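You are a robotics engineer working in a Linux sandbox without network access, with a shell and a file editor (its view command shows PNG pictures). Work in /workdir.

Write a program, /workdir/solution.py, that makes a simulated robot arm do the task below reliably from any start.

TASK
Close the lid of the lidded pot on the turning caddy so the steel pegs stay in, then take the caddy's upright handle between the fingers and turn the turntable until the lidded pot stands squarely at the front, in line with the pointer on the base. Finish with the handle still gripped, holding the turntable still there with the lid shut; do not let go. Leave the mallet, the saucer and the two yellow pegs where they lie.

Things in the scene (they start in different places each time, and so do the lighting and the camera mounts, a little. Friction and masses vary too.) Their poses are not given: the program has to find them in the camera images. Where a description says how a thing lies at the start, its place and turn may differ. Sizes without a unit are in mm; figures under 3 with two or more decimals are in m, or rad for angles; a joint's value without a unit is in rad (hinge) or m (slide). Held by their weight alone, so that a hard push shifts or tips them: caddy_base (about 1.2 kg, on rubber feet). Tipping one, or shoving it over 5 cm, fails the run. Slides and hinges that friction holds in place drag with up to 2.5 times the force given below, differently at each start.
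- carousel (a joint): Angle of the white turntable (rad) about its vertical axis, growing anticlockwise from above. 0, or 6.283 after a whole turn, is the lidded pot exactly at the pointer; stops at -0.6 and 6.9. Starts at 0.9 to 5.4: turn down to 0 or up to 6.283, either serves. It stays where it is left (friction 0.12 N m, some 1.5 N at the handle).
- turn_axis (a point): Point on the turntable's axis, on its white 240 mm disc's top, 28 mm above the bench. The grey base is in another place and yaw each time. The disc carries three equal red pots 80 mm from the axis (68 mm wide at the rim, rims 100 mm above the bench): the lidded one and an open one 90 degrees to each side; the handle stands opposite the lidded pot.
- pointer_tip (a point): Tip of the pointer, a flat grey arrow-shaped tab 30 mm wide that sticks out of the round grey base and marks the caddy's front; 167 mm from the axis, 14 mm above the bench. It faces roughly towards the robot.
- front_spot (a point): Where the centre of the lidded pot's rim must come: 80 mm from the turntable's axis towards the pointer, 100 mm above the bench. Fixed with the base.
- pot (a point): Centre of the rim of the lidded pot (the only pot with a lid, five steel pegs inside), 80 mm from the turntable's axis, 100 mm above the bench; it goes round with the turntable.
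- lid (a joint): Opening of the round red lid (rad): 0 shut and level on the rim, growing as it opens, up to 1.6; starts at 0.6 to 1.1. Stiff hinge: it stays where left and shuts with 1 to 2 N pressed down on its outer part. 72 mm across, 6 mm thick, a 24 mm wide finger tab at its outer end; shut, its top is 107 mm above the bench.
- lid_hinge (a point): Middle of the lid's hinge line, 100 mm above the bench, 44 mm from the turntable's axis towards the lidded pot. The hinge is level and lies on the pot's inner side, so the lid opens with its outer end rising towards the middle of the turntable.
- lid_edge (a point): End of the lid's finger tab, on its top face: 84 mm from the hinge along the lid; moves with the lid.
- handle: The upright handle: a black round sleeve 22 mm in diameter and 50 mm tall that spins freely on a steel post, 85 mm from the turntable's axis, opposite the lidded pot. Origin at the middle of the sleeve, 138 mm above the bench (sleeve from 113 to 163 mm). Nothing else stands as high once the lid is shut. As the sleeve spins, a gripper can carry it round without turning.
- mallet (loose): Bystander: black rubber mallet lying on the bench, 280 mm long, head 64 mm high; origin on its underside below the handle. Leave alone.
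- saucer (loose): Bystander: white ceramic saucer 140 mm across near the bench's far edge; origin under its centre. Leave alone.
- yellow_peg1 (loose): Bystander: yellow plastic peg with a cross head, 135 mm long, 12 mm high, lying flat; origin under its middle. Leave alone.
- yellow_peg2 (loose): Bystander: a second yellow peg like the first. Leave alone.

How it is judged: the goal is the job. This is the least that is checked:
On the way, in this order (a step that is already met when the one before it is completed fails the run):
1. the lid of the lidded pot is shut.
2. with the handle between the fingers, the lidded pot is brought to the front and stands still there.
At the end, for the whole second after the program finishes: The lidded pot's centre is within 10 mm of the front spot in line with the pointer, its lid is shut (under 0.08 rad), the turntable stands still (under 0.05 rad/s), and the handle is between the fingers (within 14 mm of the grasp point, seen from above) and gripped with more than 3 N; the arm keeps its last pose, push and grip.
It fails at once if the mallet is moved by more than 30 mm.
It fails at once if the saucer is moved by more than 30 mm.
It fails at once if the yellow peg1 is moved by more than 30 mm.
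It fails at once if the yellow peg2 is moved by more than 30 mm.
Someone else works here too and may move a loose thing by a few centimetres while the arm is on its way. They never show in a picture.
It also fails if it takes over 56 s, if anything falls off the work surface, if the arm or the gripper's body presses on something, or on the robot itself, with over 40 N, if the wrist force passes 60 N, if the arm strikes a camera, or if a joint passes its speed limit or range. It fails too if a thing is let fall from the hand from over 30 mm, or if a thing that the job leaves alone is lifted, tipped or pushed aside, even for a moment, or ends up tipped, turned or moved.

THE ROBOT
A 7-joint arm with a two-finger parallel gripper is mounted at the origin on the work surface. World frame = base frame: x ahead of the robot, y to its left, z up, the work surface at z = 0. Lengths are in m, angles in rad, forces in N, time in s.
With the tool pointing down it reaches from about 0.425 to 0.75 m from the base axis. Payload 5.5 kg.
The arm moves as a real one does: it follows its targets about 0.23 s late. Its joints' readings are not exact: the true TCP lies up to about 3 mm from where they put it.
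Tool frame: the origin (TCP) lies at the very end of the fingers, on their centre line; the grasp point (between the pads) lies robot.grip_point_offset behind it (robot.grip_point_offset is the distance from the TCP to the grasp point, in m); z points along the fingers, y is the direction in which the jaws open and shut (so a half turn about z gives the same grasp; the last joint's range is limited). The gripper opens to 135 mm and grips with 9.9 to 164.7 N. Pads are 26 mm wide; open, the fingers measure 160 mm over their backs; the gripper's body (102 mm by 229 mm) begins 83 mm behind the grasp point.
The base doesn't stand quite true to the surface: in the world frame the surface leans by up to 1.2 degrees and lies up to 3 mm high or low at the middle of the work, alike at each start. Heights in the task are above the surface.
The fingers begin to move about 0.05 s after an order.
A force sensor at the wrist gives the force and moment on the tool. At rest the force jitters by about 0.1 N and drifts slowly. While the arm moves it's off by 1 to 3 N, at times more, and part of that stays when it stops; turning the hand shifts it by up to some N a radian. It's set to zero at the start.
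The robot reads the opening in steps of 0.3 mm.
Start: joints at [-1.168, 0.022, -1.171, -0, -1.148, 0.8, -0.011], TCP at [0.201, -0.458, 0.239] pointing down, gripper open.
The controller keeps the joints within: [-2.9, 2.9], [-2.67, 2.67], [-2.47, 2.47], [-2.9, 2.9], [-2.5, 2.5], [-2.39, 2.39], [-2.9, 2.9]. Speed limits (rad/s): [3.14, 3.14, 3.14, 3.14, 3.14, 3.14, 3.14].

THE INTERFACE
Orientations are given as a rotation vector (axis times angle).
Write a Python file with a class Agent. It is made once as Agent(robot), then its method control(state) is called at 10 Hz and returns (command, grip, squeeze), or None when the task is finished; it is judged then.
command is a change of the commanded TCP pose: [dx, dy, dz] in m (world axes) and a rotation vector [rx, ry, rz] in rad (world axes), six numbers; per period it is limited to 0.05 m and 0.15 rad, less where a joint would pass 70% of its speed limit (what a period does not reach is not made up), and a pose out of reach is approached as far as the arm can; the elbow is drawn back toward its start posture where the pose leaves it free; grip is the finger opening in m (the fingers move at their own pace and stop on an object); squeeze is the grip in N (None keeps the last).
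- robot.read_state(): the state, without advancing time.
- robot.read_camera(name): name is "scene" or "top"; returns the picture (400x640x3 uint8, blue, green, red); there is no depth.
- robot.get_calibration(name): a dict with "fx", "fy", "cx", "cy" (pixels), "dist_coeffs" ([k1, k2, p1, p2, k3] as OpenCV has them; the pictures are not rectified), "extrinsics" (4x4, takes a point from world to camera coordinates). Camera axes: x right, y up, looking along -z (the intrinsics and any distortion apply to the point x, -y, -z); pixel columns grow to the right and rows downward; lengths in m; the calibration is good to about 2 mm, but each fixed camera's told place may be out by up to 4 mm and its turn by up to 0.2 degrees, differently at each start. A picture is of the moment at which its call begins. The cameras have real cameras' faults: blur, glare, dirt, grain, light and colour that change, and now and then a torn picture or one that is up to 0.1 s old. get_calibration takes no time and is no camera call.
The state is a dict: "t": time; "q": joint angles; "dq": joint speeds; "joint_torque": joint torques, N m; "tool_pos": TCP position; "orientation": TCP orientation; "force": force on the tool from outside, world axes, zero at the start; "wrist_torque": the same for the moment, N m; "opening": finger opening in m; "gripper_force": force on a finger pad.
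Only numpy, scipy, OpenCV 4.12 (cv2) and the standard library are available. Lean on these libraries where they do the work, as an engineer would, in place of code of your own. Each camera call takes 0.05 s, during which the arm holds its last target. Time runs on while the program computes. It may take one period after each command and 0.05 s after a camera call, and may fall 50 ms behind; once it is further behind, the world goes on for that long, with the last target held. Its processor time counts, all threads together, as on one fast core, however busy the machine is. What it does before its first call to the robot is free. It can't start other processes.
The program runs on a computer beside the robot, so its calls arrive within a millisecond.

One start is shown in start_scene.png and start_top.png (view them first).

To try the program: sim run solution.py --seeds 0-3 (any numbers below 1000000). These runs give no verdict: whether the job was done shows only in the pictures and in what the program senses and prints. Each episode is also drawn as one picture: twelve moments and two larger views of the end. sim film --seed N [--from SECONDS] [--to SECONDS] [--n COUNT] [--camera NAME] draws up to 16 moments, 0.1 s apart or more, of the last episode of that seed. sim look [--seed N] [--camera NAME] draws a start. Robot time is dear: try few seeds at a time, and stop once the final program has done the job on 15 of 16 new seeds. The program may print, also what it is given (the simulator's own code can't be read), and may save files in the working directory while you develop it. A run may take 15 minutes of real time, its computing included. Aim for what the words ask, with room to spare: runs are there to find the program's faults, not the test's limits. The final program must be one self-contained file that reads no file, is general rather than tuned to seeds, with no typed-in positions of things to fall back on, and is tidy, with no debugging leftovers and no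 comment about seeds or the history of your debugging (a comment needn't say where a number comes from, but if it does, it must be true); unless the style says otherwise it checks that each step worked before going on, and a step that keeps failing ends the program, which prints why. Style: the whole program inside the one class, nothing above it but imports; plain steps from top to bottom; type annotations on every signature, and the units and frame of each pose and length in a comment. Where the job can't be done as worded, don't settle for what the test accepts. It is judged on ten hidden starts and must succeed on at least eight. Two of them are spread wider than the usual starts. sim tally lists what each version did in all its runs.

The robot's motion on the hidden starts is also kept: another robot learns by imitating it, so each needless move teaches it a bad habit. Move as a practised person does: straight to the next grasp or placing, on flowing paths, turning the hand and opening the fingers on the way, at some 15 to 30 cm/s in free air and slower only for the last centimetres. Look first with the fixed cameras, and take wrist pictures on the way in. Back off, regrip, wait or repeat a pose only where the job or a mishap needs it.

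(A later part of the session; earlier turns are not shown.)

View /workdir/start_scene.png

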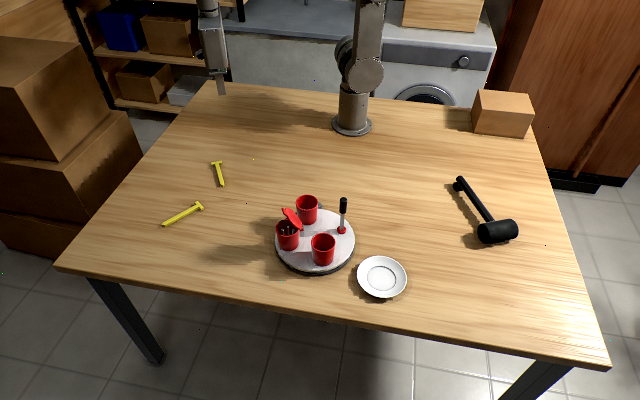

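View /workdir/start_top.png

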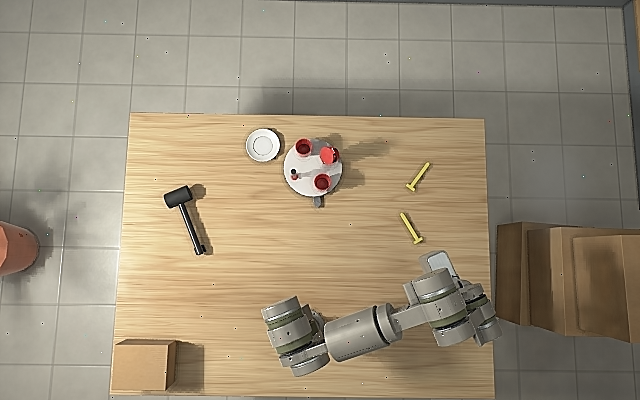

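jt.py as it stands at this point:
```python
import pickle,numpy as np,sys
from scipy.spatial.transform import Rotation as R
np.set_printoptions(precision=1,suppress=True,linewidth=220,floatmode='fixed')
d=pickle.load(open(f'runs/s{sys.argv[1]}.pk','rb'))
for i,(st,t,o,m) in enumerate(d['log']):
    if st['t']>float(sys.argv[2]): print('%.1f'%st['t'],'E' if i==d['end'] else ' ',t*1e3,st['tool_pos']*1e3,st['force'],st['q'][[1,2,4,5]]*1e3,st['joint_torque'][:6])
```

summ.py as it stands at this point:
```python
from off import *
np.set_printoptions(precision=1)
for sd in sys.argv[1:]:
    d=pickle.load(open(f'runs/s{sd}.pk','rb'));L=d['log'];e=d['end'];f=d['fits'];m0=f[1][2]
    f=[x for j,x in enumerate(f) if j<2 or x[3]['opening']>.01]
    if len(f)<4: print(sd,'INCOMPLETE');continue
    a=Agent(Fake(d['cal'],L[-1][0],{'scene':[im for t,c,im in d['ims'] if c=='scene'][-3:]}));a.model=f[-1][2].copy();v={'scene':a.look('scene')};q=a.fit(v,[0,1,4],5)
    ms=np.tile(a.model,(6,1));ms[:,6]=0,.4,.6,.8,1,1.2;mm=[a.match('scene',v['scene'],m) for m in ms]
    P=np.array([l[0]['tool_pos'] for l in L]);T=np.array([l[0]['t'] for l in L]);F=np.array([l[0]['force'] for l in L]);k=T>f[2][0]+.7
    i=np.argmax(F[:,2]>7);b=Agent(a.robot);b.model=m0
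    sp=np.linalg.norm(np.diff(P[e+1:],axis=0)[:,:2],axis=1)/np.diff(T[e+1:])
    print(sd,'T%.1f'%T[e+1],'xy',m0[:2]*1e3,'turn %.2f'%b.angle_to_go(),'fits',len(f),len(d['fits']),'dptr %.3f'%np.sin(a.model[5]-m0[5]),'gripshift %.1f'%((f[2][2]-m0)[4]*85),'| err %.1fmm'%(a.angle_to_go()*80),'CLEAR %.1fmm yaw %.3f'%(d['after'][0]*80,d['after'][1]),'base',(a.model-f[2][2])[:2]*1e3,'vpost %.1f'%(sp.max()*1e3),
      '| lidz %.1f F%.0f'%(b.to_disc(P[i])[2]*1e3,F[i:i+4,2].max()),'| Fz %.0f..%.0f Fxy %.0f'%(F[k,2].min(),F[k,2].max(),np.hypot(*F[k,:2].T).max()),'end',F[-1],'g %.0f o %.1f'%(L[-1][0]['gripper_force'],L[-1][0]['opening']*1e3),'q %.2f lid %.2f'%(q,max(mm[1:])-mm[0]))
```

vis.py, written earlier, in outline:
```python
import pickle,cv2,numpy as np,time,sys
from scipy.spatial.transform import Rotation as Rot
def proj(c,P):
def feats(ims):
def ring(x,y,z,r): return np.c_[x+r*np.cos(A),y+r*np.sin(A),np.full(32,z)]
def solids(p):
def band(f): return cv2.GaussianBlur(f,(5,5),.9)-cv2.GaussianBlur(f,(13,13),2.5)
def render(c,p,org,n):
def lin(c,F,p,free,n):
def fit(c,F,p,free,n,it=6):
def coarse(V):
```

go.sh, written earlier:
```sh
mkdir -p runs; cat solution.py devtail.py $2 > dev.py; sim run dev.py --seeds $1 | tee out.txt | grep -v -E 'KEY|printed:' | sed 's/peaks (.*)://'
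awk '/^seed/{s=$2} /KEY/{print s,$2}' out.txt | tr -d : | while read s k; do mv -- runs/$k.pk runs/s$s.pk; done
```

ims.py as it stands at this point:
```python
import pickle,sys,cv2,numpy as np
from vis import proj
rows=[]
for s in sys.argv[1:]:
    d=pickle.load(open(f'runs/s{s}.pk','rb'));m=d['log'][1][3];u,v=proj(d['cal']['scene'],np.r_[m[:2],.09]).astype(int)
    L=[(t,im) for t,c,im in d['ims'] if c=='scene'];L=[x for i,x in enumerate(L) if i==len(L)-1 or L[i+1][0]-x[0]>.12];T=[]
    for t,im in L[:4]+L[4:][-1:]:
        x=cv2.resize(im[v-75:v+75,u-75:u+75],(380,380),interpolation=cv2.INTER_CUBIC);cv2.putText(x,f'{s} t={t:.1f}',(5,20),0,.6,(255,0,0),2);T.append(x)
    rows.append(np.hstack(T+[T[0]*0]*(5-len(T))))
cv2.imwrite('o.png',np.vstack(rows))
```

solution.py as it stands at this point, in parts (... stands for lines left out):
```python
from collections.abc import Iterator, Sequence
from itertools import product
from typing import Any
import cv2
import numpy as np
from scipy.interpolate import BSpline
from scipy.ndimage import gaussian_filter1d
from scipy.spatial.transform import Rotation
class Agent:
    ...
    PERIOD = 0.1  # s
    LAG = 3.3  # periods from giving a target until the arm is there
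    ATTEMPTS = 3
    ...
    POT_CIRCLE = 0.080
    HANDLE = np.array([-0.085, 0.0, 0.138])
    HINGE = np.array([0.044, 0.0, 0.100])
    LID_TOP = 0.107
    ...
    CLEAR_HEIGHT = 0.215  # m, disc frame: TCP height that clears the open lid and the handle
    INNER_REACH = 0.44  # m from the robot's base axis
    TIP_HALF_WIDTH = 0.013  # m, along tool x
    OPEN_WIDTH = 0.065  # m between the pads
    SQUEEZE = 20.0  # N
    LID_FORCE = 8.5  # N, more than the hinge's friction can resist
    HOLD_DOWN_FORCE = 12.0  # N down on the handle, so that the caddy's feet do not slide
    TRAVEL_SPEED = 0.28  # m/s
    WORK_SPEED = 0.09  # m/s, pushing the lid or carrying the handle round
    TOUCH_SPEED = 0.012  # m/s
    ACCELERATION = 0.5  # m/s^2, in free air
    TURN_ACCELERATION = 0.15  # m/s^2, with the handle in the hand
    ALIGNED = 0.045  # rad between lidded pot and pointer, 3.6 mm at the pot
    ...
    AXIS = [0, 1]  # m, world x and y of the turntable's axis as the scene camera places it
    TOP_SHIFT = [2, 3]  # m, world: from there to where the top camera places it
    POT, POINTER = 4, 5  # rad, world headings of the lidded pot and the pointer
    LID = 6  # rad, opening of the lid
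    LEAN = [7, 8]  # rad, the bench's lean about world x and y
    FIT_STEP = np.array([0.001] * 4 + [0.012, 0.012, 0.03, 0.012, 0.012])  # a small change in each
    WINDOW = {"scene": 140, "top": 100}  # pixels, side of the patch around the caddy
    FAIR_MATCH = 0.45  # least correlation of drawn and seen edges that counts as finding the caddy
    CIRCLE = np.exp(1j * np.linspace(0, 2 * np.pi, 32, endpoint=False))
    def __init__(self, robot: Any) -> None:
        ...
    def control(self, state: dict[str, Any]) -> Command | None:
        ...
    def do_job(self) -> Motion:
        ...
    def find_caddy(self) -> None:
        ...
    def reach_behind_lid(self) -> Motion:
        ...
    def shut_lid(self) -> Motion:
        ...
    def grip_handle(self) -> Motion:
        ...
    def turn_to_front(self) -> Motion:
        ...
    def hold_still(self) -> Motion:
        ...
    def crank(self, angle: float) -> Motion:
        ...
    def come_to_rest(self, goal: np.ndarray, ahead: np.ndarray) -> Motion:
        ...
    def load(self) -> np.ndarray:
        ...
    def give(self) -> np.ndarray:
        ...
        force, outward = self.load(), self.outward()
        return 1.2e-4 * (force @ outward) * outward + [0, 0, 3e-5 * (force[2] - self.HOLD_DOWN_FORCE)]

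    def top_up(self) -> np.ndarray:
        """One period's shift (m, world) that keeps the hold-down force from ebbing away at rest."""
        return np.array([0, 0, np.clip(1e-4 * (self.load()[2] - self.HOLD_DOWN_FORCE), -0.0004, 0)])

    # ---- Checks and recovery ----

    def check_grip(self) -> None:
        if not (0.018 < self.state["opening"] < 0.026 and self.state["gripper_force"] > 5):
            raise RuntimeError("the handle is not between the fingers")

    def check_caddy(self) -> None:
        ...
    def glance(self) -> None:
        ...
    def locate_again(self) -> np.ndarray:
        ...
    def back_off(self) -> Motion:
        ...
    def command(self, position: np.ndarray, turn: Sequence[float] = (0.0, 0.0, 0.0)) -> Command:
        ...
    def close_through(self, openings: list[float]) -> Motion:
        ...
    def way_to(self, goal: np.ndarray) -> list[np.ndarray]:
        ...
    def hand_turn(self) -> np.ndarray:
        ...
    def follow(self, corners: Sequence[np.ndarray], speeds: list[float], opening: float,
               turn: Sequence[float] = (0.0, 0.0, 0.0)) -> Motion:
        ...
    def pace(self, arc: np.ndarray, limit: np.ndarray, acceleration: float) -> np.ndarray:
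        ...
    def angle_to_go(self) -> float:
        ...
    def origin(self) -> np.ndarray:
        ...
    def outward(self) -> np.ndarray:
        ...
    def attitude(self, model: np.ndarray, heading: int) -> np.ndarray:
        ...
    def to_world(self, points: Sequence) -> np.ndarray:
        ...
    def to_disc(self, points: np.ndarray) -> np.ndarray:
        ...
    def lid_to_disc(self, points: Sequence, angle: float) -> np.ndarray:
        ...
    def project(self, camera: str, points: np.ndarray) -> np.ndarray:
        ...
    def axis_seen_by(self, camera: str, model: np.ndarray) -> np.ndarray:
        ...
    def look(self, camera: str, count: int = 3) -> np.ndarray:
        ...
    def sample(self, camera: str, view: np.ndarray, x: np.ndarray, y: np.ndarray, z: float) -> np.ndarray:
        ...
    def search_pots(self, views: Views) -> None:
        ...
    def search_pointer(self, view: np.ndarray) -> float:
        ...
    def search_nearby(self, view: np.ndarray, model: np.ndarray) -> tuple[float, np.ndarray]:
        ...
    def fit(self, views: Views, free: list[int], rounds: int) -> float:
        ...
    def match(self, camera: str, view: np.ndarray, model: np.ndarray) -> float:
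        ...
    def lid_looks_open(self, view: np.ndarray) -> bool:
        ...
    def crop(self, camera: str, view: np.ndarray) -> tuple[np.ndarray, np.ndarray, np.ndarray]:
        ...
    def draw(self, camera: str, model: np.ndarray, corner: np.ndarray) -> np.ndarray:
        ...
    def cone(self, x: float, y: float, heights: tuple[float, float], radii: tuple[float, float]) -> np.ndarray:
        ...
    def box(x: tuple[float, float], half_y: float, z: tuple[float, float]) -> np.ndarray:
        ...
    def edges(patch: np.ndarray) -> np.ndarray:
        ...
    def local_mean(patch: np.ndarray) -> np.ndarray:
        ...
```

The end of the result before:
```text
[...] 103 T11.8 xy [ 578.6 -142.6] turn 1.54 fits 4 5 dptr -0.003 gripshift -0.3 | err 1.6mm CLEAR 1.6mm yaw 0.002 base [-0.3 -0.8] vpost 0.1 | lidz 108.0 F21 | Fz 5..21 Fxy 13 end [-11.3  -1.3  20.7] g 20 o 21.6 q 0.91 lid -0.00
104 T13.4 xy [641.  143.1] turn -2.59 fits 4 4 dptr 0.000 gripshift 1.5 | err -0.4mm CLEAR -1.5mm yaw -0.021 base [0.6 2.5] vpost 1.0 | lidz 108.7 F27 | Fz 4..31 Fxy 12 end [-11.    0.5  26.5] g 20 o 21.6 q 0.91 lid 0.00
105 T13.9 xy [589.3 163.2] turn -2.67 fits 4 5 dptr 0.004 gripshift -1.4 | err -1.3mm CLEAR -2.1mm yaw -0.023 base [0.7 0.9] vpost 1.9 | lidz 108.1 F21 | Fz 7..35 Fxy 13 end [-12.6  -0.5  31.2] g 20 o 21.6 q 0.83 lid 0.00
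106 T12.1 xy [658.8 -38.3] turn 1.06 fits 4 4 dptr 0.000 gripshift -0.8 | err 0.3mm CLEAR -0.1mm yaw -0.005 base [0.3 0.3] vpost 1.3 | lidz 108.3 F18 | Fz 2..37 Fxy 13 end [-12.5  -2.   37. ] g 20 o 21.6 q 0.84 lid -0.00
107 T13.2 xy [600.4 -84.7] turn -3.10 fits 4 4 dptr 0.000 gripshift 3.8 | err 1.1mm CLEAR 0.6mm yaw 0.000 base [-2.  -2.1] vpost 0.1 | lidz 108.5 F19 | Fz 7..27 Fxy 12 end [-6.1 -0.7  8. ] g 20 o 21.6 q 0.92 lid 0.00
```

```bash
cd /workdir; python3 jt.py 106 10.2 | cut -c1-75; python3 - <<'E'
s=open('solution.py').read()
a=s.index('        """One period\'s shift (m, world) that keeps the hold-down force from');b=s.index("    # ---- Checks")
s=s[:a]+'''        """One period's shift (m, world) against the hold-down force ebbing or swelling at rest."""
        excess = self.load()[2] - self.HOLD_DOWN_FORCE
        sink, rise = np.clip(-1e-4 * (excess + 2), 0, 0.0003), np.clip(3e-5 * (excess - 5), 0, 0.0003)
        return np.array([0, 0, rise - sink])

'''+s[b:]
s=s.replace("top_up","trim")
open('solution.py','w').write(s)
E
bash go.sh 2,105,106 | grep -v drawn; python3 summ.py 2 105 106; python3 jt.py 106 10.2 | cut -c1-75
```

```text
10.3   [746.8 -42.5 125.2] [744.2 -60.2 126.7] [-1.3 -2.1 14.2] [ 741.6 -59
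10.4   [746.9 -41.7 125.2] [745.3 -55.3 126.8] [-1.8 -2.6 14.2] [ 744.6 -59
10.5   [746.9 -41.7 125.2] [745.9 -51.8 126.8] [-2.5 -2.3 14.5] [ 746.1 -59
10.6   [746.9 -41.7 125.2] [746.2 -49.5 126.9] [-2.5 -2.5 14.1] [ 746.7 -59
10.7   [746.9 -41.7 125.2] [746.3 -48.3 126.9] [-2.8 -2.6 13.4] [ 746.8 -59
10.8   [746.7 -43.2 125.2] [746.4 -47.8 126.9] [-2.8 -2.6 11.5] [ 746.8 -59
10.9   [746.7 -43.2 124.9] [746.4 -47.6 126.9] [-3.2 -2.3  9.3] [ 746.9 -59
11.0   [746.7 -43.2 124.5] [746.4 -47.6 127.0] [-3.5 -2.4  7.4] [ 746.9 -59
11.3   [746.7 -43.2 124.1] [746.4 -47.6 127.0] [-4.4 -2.3  5.0] [ 746.9 -59
11.4   [746.7 -43.2 123.7] [746.4 -47.6 127.0] [-5.0 -2.2  4.5] [ 746.9 -59
11.5   [746.7 -43.2 123.3] [746.5 -47.6 127.0] [-5.0 -1.0  3.7] [ 746.9 -59
11.6   [746.7 -43.2 122.9] [746.7 -47.6 127.1] [-4.4  0.1  1.9] [ 746.9 -59
11.7   [746.7 -43.2 122.9] [747.0 -47.2 126.9] [-6.3 -2.4 14.3] [ 746.8 -59
11.8   [746.7 -43.2 122.9] [747.1 -46.9 126.7] [-7.5 -2.4 20.3] [ 746.8 -59
11.9   [746.7 -43.2 122.9] [747.2 -46.8 126.7] [-8.5 -2.3 24.0] [ 746.8 -59
12.0 E [746.7 -43.2 122.9] [747.3 -46.8 126.6] [-9.5 -2.3 26.1] [ 746.7 -59
12.1   [746.7 -43.2 122.9] [747.3 -46.8 126.6] [-10.2  -2.3  27.6] [ 746.7 
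12.2   [746.7 -43.2 122.9] [747.4 -46.8 126.6] [-10.9  -2.0  29.3] [ 746.7 
12.3   [746.7 -43.2 122.9] [747.4 -46.8 126.5] [-11.6  -2.1  30.6] [ 746.7 
12.4   [746.7 -43.2 122.9] [747.5 -46.8 126.5] [-12.3  -2.1  31.9] [ 746.7 
12.5   [746.7 -43.2 122.9] [747.5 -46.8 126.5] [-12.9  -2.0  33.0] [ 746.7 
12.6   [746.7 -43.2 122.9] [747.6 -46.8 126.5] [-13.2  -2.0  33.7] [ 746.7 
12.7   [746.7 -43.2 122.9] [747.5 -46.8 126.5] [-11.9  -2.1  33.2] [ 746.7 
12.8   [746.7 -43.2 122.9] [747.5 -46.8 126.5] [-12.0  -2.0  34.2] [ 746.7 
12.9   [746.7 -43.2 122.9] [747.5 -46.8 126.5] [-12.1  -1.8  34.5] [ 746.7 
13.0   [746.7 -43.2 122.9] [747.5 -46.8 126.5] [-12.2  -2.0  34.9] [ 746.7 
13.1   [746.7 -43.2 122.9] [747.5 -46.8 126.4] [-12.1  -2.1  35.5] [ 746.7 
13.2   [746.7 -43.2 122.9] [747.5 -46.8 126.4] [-12.4  -2.0  35.9] [ 746.7 
13.3   [746.7 -43.2 122.9] [747.5 -46.8 126.4] [-12.3  -1.8  36.5] [ 746.7 
13.4   [746.7 -43.2 122.9] [747.5 -46.8 126.4] [-12.5  -2.0  37.0] [ 746.7 
seed 2: ran (20.85 s, 0.95 s of it while the program computed)
   {'wrist_N': 23.36, 'joint_speed': 0.27}; upsets: ['caddy_base was moved 19 mm at 3.6 s']
    Done: lid shut, pot 0.001 rad from the pointer, handle held.
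seed 105: ran (21.29 s, 0.89 s of it while the program computed)
   {'wrist_N': 28.16, 'joint_speed': 0.32}; upsets: ['caddy_base was moved 29 mm at 3.9 s']
    Done: lid shut, pot 0.016 rad from the pointer, handle held.
seed 106: ran (19.37 s, 0.82 s of it while the program computed)
   {'wrist_N': 35.48, 'joint_speed': 0.26}
    Done: lid shut, pot 0.015 rad from the pointer, handle held.
3 run
2 T13.6 xy [636.4  -9.5] turn 2.69 fits 4 5 dptr 0.001 gripshift -0.1 | err 0.1mm CLEAR 0.8mm yaw 0.017 base [-1.8 -0.6] vpost 0.5 | lidz 107.8 F23 | Fz -1..15 Fxy 12 end [-7.2 -0.1 -1.2] g 20 o 21.6 q 0.87 lid 0.00
105 T13.8 xy [589.3 163.2] turn -2.67 fits 4 5 dptr 0.004 gripshift -1.4 | err -1.2mm CLEAR -2.5mm yaw -0.027 base [0.8 1. ] vpost 0.5 | lidz 108.1 F21 | Fz 7..27 Fxy 11 end [-10.4   2.1  24.3] g 20 o 21.6 q 0.84 lid 0.00
106 T12.1 xy [658.8 -38.3] turn 1.06 fits 4 4 dptr 0.000 gripshift -0.8 | err -1.0mm CLEAR -0.4mm yaw 0.008 base [0.5 0.6] vpost 1.0 | lidz 108.3 F18 | Fz -1..33 Fxy 12 end [-10.5  -2.1  33.3] g 20 o 21.6 q 0.83 lid -0.00
10.3   [746.8 -42.5 125.2] [744.2 -60.2 126.7] [-1.3 -2.1 14.2] [ 741.6 -59
10.4   [746.9 -41.7 125.2] [745.3 -55.3 126.8] [-1.8 -2.6 14.2] [ 744.6 -59
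10.5   [746.9 -41.7 125.2] [745.9 -51.8 126.8] [-2.5 -2.3 14.5] [ 746.1 -59
10.6   [746.9 -41.7 125.2] [746.2 -49.5 126.9] [-2.5 -2.5 14.1] [ 746.7 -59
10.7   [746.9 -41.7 125.2] [746.3 -48.3 126.9] [-2.8 -2.6 13.4] [ 746.8 -59
10.8   [746.7 -43.2 125.2] [746.4 -47.8 126.9] [-2.8 -2.6 11.5] [ 746.8 -59
10.9   [746.7 -43.2 125.1] [746.4 -47.6 126.9] [-3.1 -2.3  9.2] [ 746.9 -59
11.0   [746.7 -43.2 124.8] [746.4 -47.6 127.0] [-3.4 -2.4  7.3] [ 746.9 -59
11.3   [746.7 -43.2 124.5] [746.4 -47.5 127.0] [-4.4 -3.3  4.5] [ 746.9 -59
11.4   [746.7 -43.2 124.2] [746.5 -46.9 127.0] [-5.1 -2.3  4.1] [ 746.9 -59
11.5   [746.7 -43.2 123.9] [746.7 -46.6 127.1] [-3.7 -2.2  2.2] [ 746.9 -59
11.6   [746.7 -43.2 123.6] [747.2 -45.9 127.2] [-1.2 -2.2 -0.9] [ 746.9 -59
11.7   [746.7 -43.2 123.6] [747.5 -44.9 126.9] [-3.7 -2.3 13.0] [ 746.8 -59
11.8   [746.7 -43.2 123.7] [747.6 -44.5 126.8] [-4.9 -2.5 17.7] [ 746.8 -59
11.9   [746.7 -43.2 123.8] [747.6 -44.5 126.8] [-6.2 -2.5 21.1] [ 746.8 -59
12.0 E [746.7 -43.2 123.8] [747.7 -44.4 126.7] [-7.2 -2.6 23.2] [ 746.8 -59
12.1   [746.7 -43.2 123.8] [747.7 -44.4 126.7] [-7.9 -2.6 24.2] [ 746.8 -59
12.2   [746.7 -43.2 123.8] [747.8 -44.5 126.7] [-8.7 -2.4 25.5] [ 746.7 -59
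12.3   [746.7 -43.2 123.8] [747.9 -44.5 126.7] [-9.3 -2.3 26.4] [ 746.7 -59
12.4   [746.7 -43.2 123.8] [747.9 -44.5 126.6] [-10.0  -2.3  27.7] [ 746.7 
12.5   [746.7 -43.2 123.8] [748.0 -44.5 126.6] [-10.8  -2.2  28.8] [ 746.7 
12.6   [746.7 -43.2 123.8] [748.0 -44.5 126.6] [-11.4  -2.2  29.9] [ 746.7 
12.7   [746.7 -43.2 123.8] [747.9 -44.5 126.6] [-9.8 -2.4 29.6] [ 746.7 -59
12.8   [746.7 -43.2 123.8] [747.9 -44.5 126.6] [-10.1  -2.2  30.2] [ 746.7 
12.9   [746.7 -43.2 123.8] [747.9 -44.5 126.6] [-10.3  -2.3  30.9] [ 746.7 
13.0   [746.7 -43.2 123.8] [748.0 -44.5 126.6] [-10.4  -2.2  31.5] [ 746.7 
13.1   [746.7 -43.2 123.8] [748.0 -44.5 126.6] [-10.4  -2.3  31.8] [ 746.7 
13.2   [746.7 -43.2 123.8] [748.0 -44.5 126.5] [-10.5  -2.2  32.4] [ 746.7 
13.3   [746.7 -43.2 123.8] [748.0 -44.5 126.5] [-10.5  -2.3  32.6] [ 746.7 
13.4   [746.7 -43.2 123.8] [748.0 -44.5 126.5] [-10.5  -2.1  33.3] [ 746.7
```

```bash
cd /workdir; python3 - <<'E'
s=open('solution.py').read()
a=s.index('        """One period\'s shift (m, world) against the hold-down');b=s.index("    # ---- Checks")
s=s[:a]+'''        """One period's shift (m, world) that keeps the hold-down force from ebbing away at rest."""
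        return np.array([0, 0, np.clip(1e-4 * (self.load()[2] - self.HOLD_DOWN_FORCE), -0.0004, 0)])

'''+s[b:]
s=s.replace("trim(","top_up(")
open('solution.py','w').write(s)
E
bash go.sh 108-115 | grep -v drawn; python3 summ.py $(seq 108 115); python3 - <<'E'
import pickle,cv2,numpy as np
from vis import proj
T=[]
for s in range(100,116):
    d=pickle.load(open(f'runs/s{s}.pk','rb'));_,_,m,top,sc=d['after']
    for c,im,h in(('top',top,50),('scene',sc,60)):
        u,v=proj(d['cal'][c],np.r_[m[:2],.05]).astype(int);t=cv2.resize(im[v-h:v+h,u-h:u+h],(230,230),interpolation=cv2.INTER_CUBIC);cv2.putText(t,str(s),(3,15),0,.5,(255,0,0),2);T.append(t)
cv2.imwrite('o.png',np.vstack([np.hstack(T[i:i+8]) for i in range(0,32,8)]))
E
```

View /workdir/o.png

```text
seed 108: ran (19.81 s, 0.91 s of it while the program computed)
   {'wrist_N': 22.26, 'joint_speed': 0.28}; upsets: ['caddy_base was moved 27 mm at 2.7 s']
    Done: lid shut, pot 0.013 rad from the pointer, handle held.
seed 109: ran (20.53 s, 0.78 s of it while the program computed)
   {'wrist_N': 32.85, 'joint_speed': 0.3}
    Done: lid shut, pot 0.019 rad from the pointer, handle held.
seed 110: ran (20.03 s, 0.78 s of it while the program computed)
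   {'wrist_N': 33.01, 'joint_speed': 0.31}
    Done: lid shut, pot 0.009 rad from the pointer, handle held.
seed 111: ran (18.93 s, 0.78 s of it while the program computed)
   {'wrist_N': 31.77, 'joint_speed': 0.36}
    Done: lid shut, pot 0.006 rad from the pointer, handle held.
seed 112: ran (18.87 s, 0.82 s of it while the program computed)
   {'wrist_N': 32.04, 'joint_speed': 0.3}
    Done: lid shut, pot 0.006 rad from the pointer, handle held.
seed 113: ran (20.58 s, 0.83 s of it while the program computed)
   {'wrist_N': 29.4, 'joint_speed': 0.31}
    Done: lid shut, pot 0.010 rad from the pointer, handle held.
seed 114: ran (21.27 s, 0.82 s of it while the program computed)
   {'wrist_N': 25.68, 'joint_speed': 0.28}
    Done: lid shut, pot 0.016 rad from the pointer, handle held.
seed 115: ran (19.82 s, 0.88 s of it while the program computed)
   {'wrist_N': 38.59, 'joint_speed': 0.31}
    Done: lid shut, pot 0.010 rad from the pointer, handle held.
8 run
108 T12.6 xy [564.  -10.2] turn -1.97 fits 4 5 dptr 0.005 gripshift 5.0 | err -1.0mm CLEAR -2.4mm yaw -0.013 base [-0.5  0.1] vpost 0.1 | lidz 107.9 F22 | Fz 8..17 Fxy 11 end [-2.2  1.8 12.3] g 20 o 21.6 q 0.94 lid 0.00
109 T13.3 xy [574.2  63.9] turn 2.69 fits 4 4 dptr 0.000 gripshift 1.2 | err -1.5mm CLEAR -0.0mm yaw 0.018 base [ 0.  -2.7] vpost 0.1 | lidz 108.0 F19 | Fz 5..29 Fxy 12 end [-5.7 -1.6 13.6] g 20 o 21.6 q 0.79 lid 0.00
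110 T12.7 xy [622.4 114.6] turn -1.97 fits 4 4 dptr 0.000 gripshift 2.9 | err -0.7mm CLEAR -2.0mm yaw -0.008 base [-0.7  0.6] vpost 0.5 | lidz 107.9 F21 | Fz 6..29 Fxy 14 end [-14.3  -1.   29. ] g 20 o 21.6 q 0.90 lid 0.00
111 T11.9 xy [ 621.3 -190.1] turn 1.94 fits 4 4 dptr -0.000 gripshift -0.7 | err 0.5mm CLEAR 0.8mm yaw 0.009 base [-0.3 -2.2] vpost 0.2 | lidz 108.0 F22 | Fz 8..26 Fxy 18 end [-5.9 -3.7 25.6] g 20 o 21.6 q 0.92 lid 0.00
112 T11.7 xy [553.4  67.8] turn -1.25 fits 4 4 dptr 0.000 gripshift 2.0 | err -0.5mm CLEAR -1.4mm yaw -0.009 base [0.9 0.1] vpost 0.1 | lidz 108.5 F32 | Fz 7..24 Fxy 9 end [ 0.3  3.3 13.9] g 20 o 21.6 q 0.86 lid -0.09
113 T13.3 xy [533.   24.3] turn -2.96 fits 4 4 dptr 0.000 gripshift -0.5 | err 0.8mm CLEAR 0.1mm yaw -0.016 base [-2.4  1.7] vpost 0.1 | lidz 107.3 F26 | Fz 5..17 Fxy 11 end [-7.5 -0.4 12.5] g 20 o 21.6 q 0.91 lid 0.00
114 T14.0 xy [621.2  18.1] turn 2.66 fits 4 4 dptr 0.000 gripshift -0.8 | err -1.4mm CLEAR -1.3mm yaw 0.008 base [ 0.6 -2.2] vpost 0.3 | lidz 108.4 F20 | Fz 3..23 Fxy 12 end [-10.3   0.6  23.1] g 20 o 21.6 q 0.90 lid 0.00
115 T12.4 xy [675.9  34.4] turn -0.90 fits 4 4 dptr 0.000 gripshift -0.8 | err -0.4mm CLEAR -0.5mm yaw -0.008 base [-0.5  0.1] vpost 0.2 | lidz 108.1 F24 | Fz 8..36 Fxy 12 end [-11.5  -2.4  36.2] g 20 o 21.6 q 0.88 lid 0.00
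```

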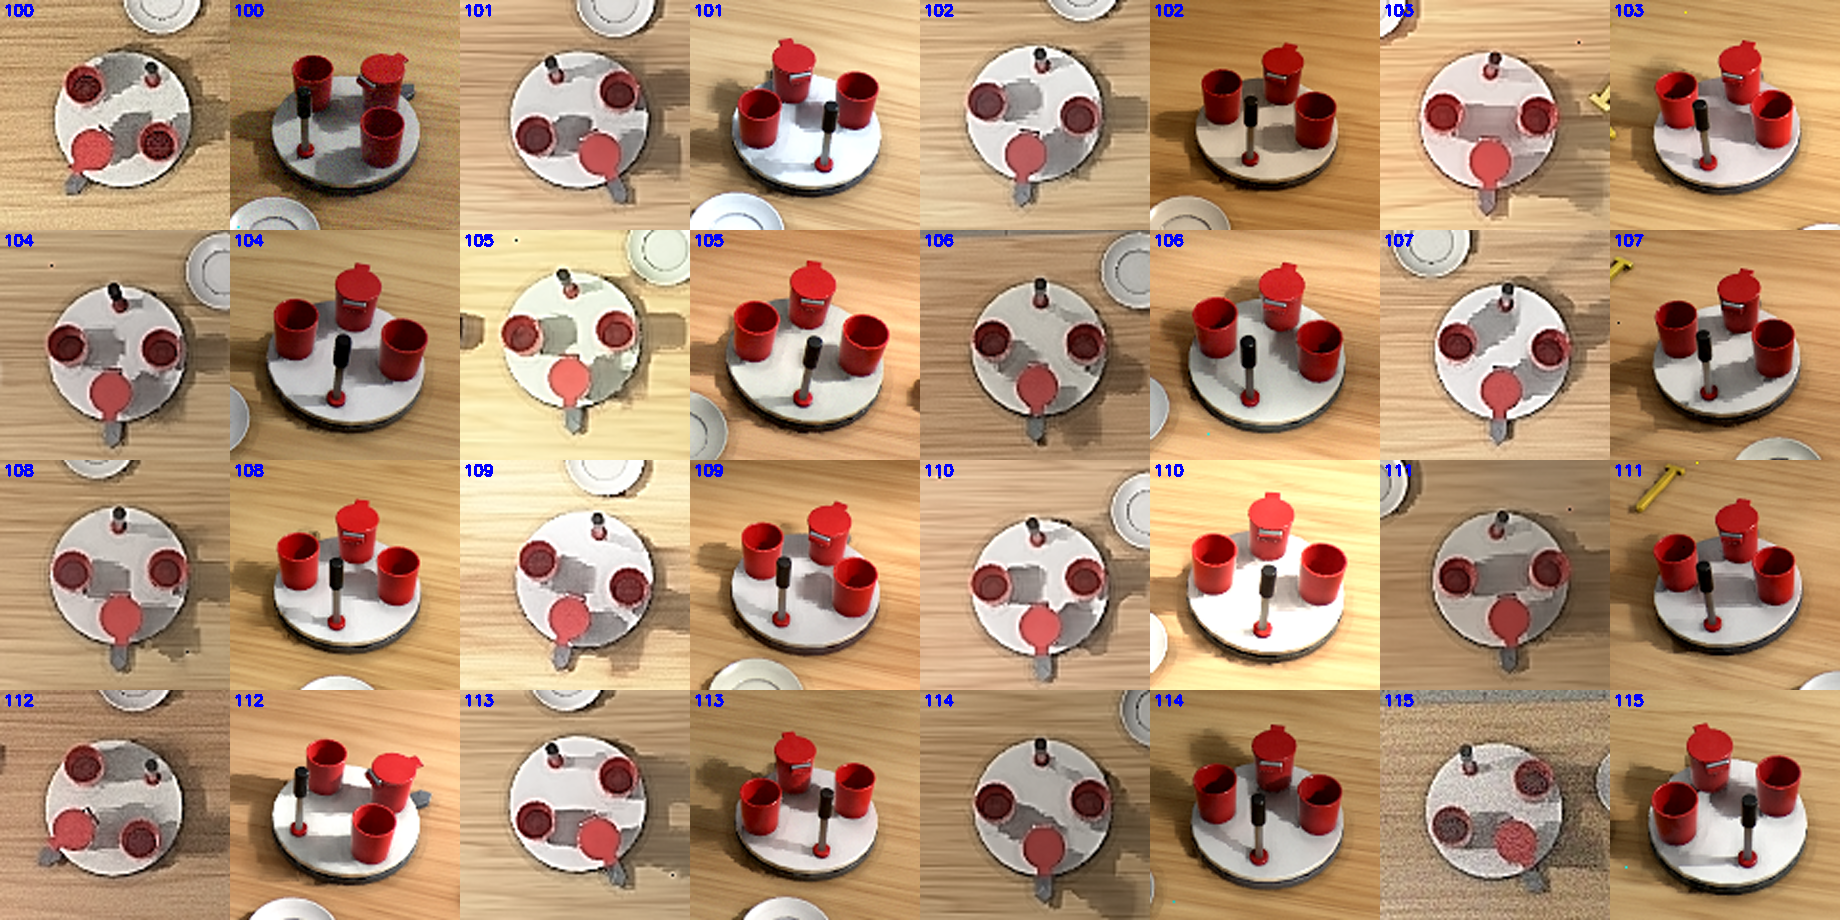

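```bash
cd /workdir; sim run solution.py --seeds 200 | tee out.txt; cp $(grep -o '/workdir/pics/.*png' out.txt) last.png; grep -n -i -E 'seed|debug|pickle|open\(' solution.py; sim tally | tail -12
```

View /workdir/last.png

```text
seed 200: ran (14.48 s, 0.48 s of it while the program computed)
  peaks (forces smoothed over 0.04 s; joint_speed as a share of its limit): {'wrist_N': 22.98, 'joint_speed': 0.2}
  printed:
    Done: lid shut, pot 0.023 rad from the pointer, handle held.
seed 200 drawn, picture: /workdir/pics/film_66_200.png
1 run
245:        if self.lid_looks_open(self.locate_again()):
467:    def lid_looks_open(self, view: np.ndarray) -> bool:
version 4, dev.py: 2 runs, on seeds 0-1; peak wrist force 0 N, highest fall 0 mm, largest shift of a thing to be left alone 0 mm
version 5, dev.py: 2 runs, on seeds 0-1; peak wrist force 27 N, highest fall 0 mm, largest shift of a thing to be left alone 0 mm
version 6, dev.py: 1 runs, on seeds 1; peak wrist force 22 N, highest fall 0 mm, largest shift of a thing to be left alone 0 mm
version 7, dev.py: 5 runs, on seeds 0,2,9,14-15; peak wrist force 30 N, highest fall 0 mm, largest shift of a thing to be left alone 0 mm
version 8, dev.py: 2 runs, on seeds 2,9; peak wrist force 3 N, highest fall 0 mm, largest shift of a thing to be left alone 0 mm
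version 9, dev.py: 2 runs, on seeds 2,14; peak wrist force 26 N, highest fall 0 mm, largest shift of a thing to be left alone 0 mm
version 10, dev.py: 6 runs, on seeds 2-3,7,9,11-12; peak wrist force 34 N, highest fall 0 mm, largest shift of a thing to be left alone 0 mm
version 11, dev.py: 4 runs, on seeds 2,4,7,9; peak wrist force 33 N, highest fall 0 mm, largest shift of a thing to be left alone 0 mm
version 12, dev.py: 4 runs, on seeds 0-2,4; peak wrist force 34 N, highest fall 0 mm, largest shift of a thing to be left alone 0 mm
version 13, dev.py: 16 runs, on seeds 100-115; peak wrist force 39 N, highest fall 0 mm, largest shift of a thing to be left alone 0 mm
version 14, dev.py: 3 runs, on seeds 2,105-106; peak wrist force 36 N, highest fall 0 mm, largest shift of a thing to be left alone 0 mm
version 15, solution.py as it stands: 1 runs, on seeds 200; peak wrist force 23 N, highest fall 0 mm, largest shift of a thing to be left alone 0 mm
```

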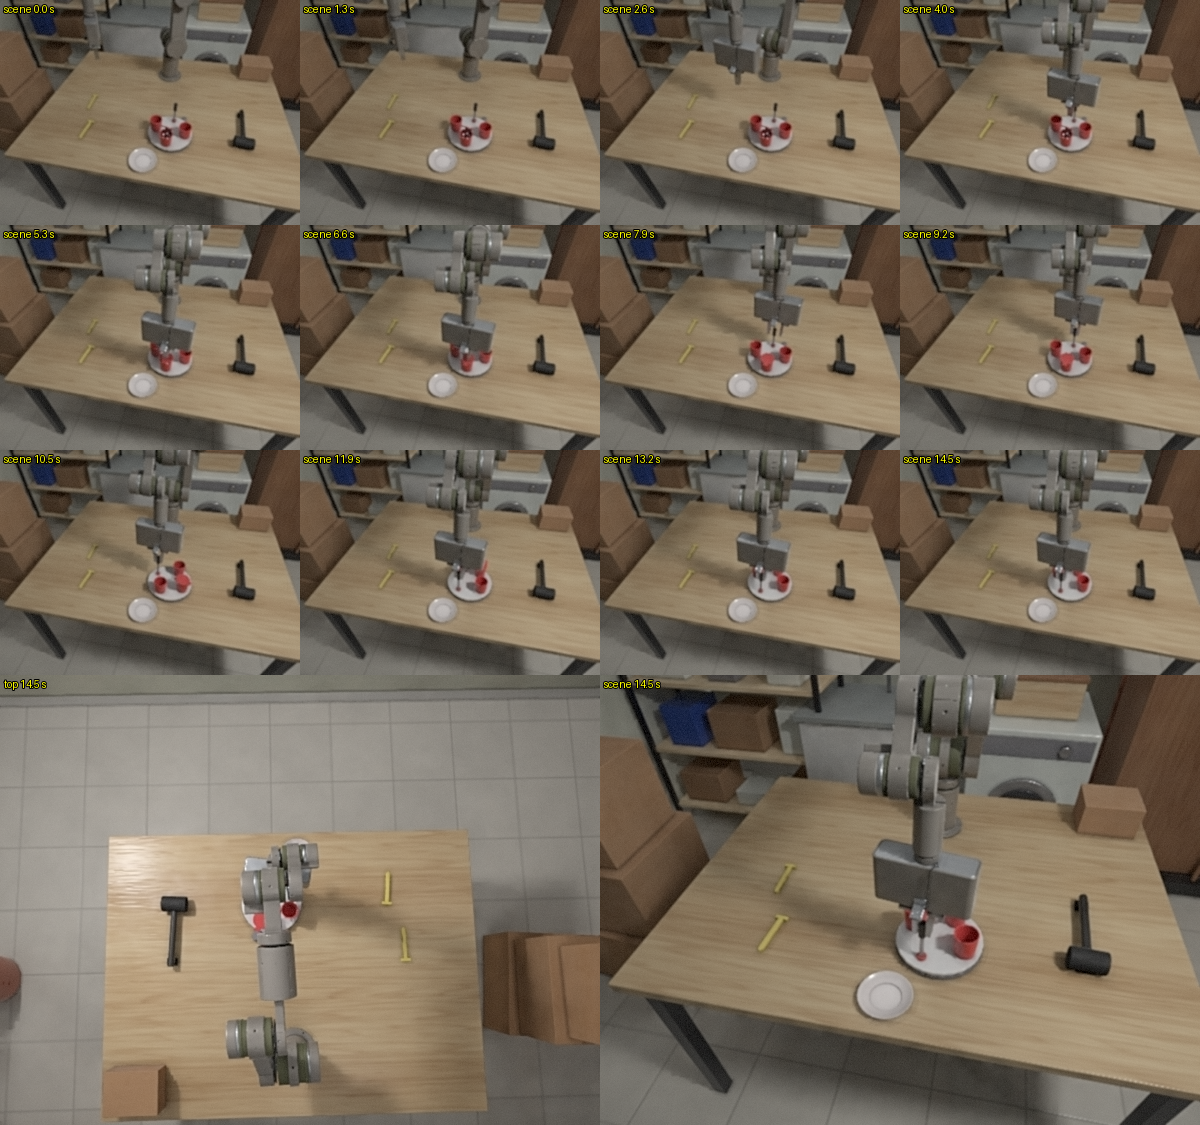

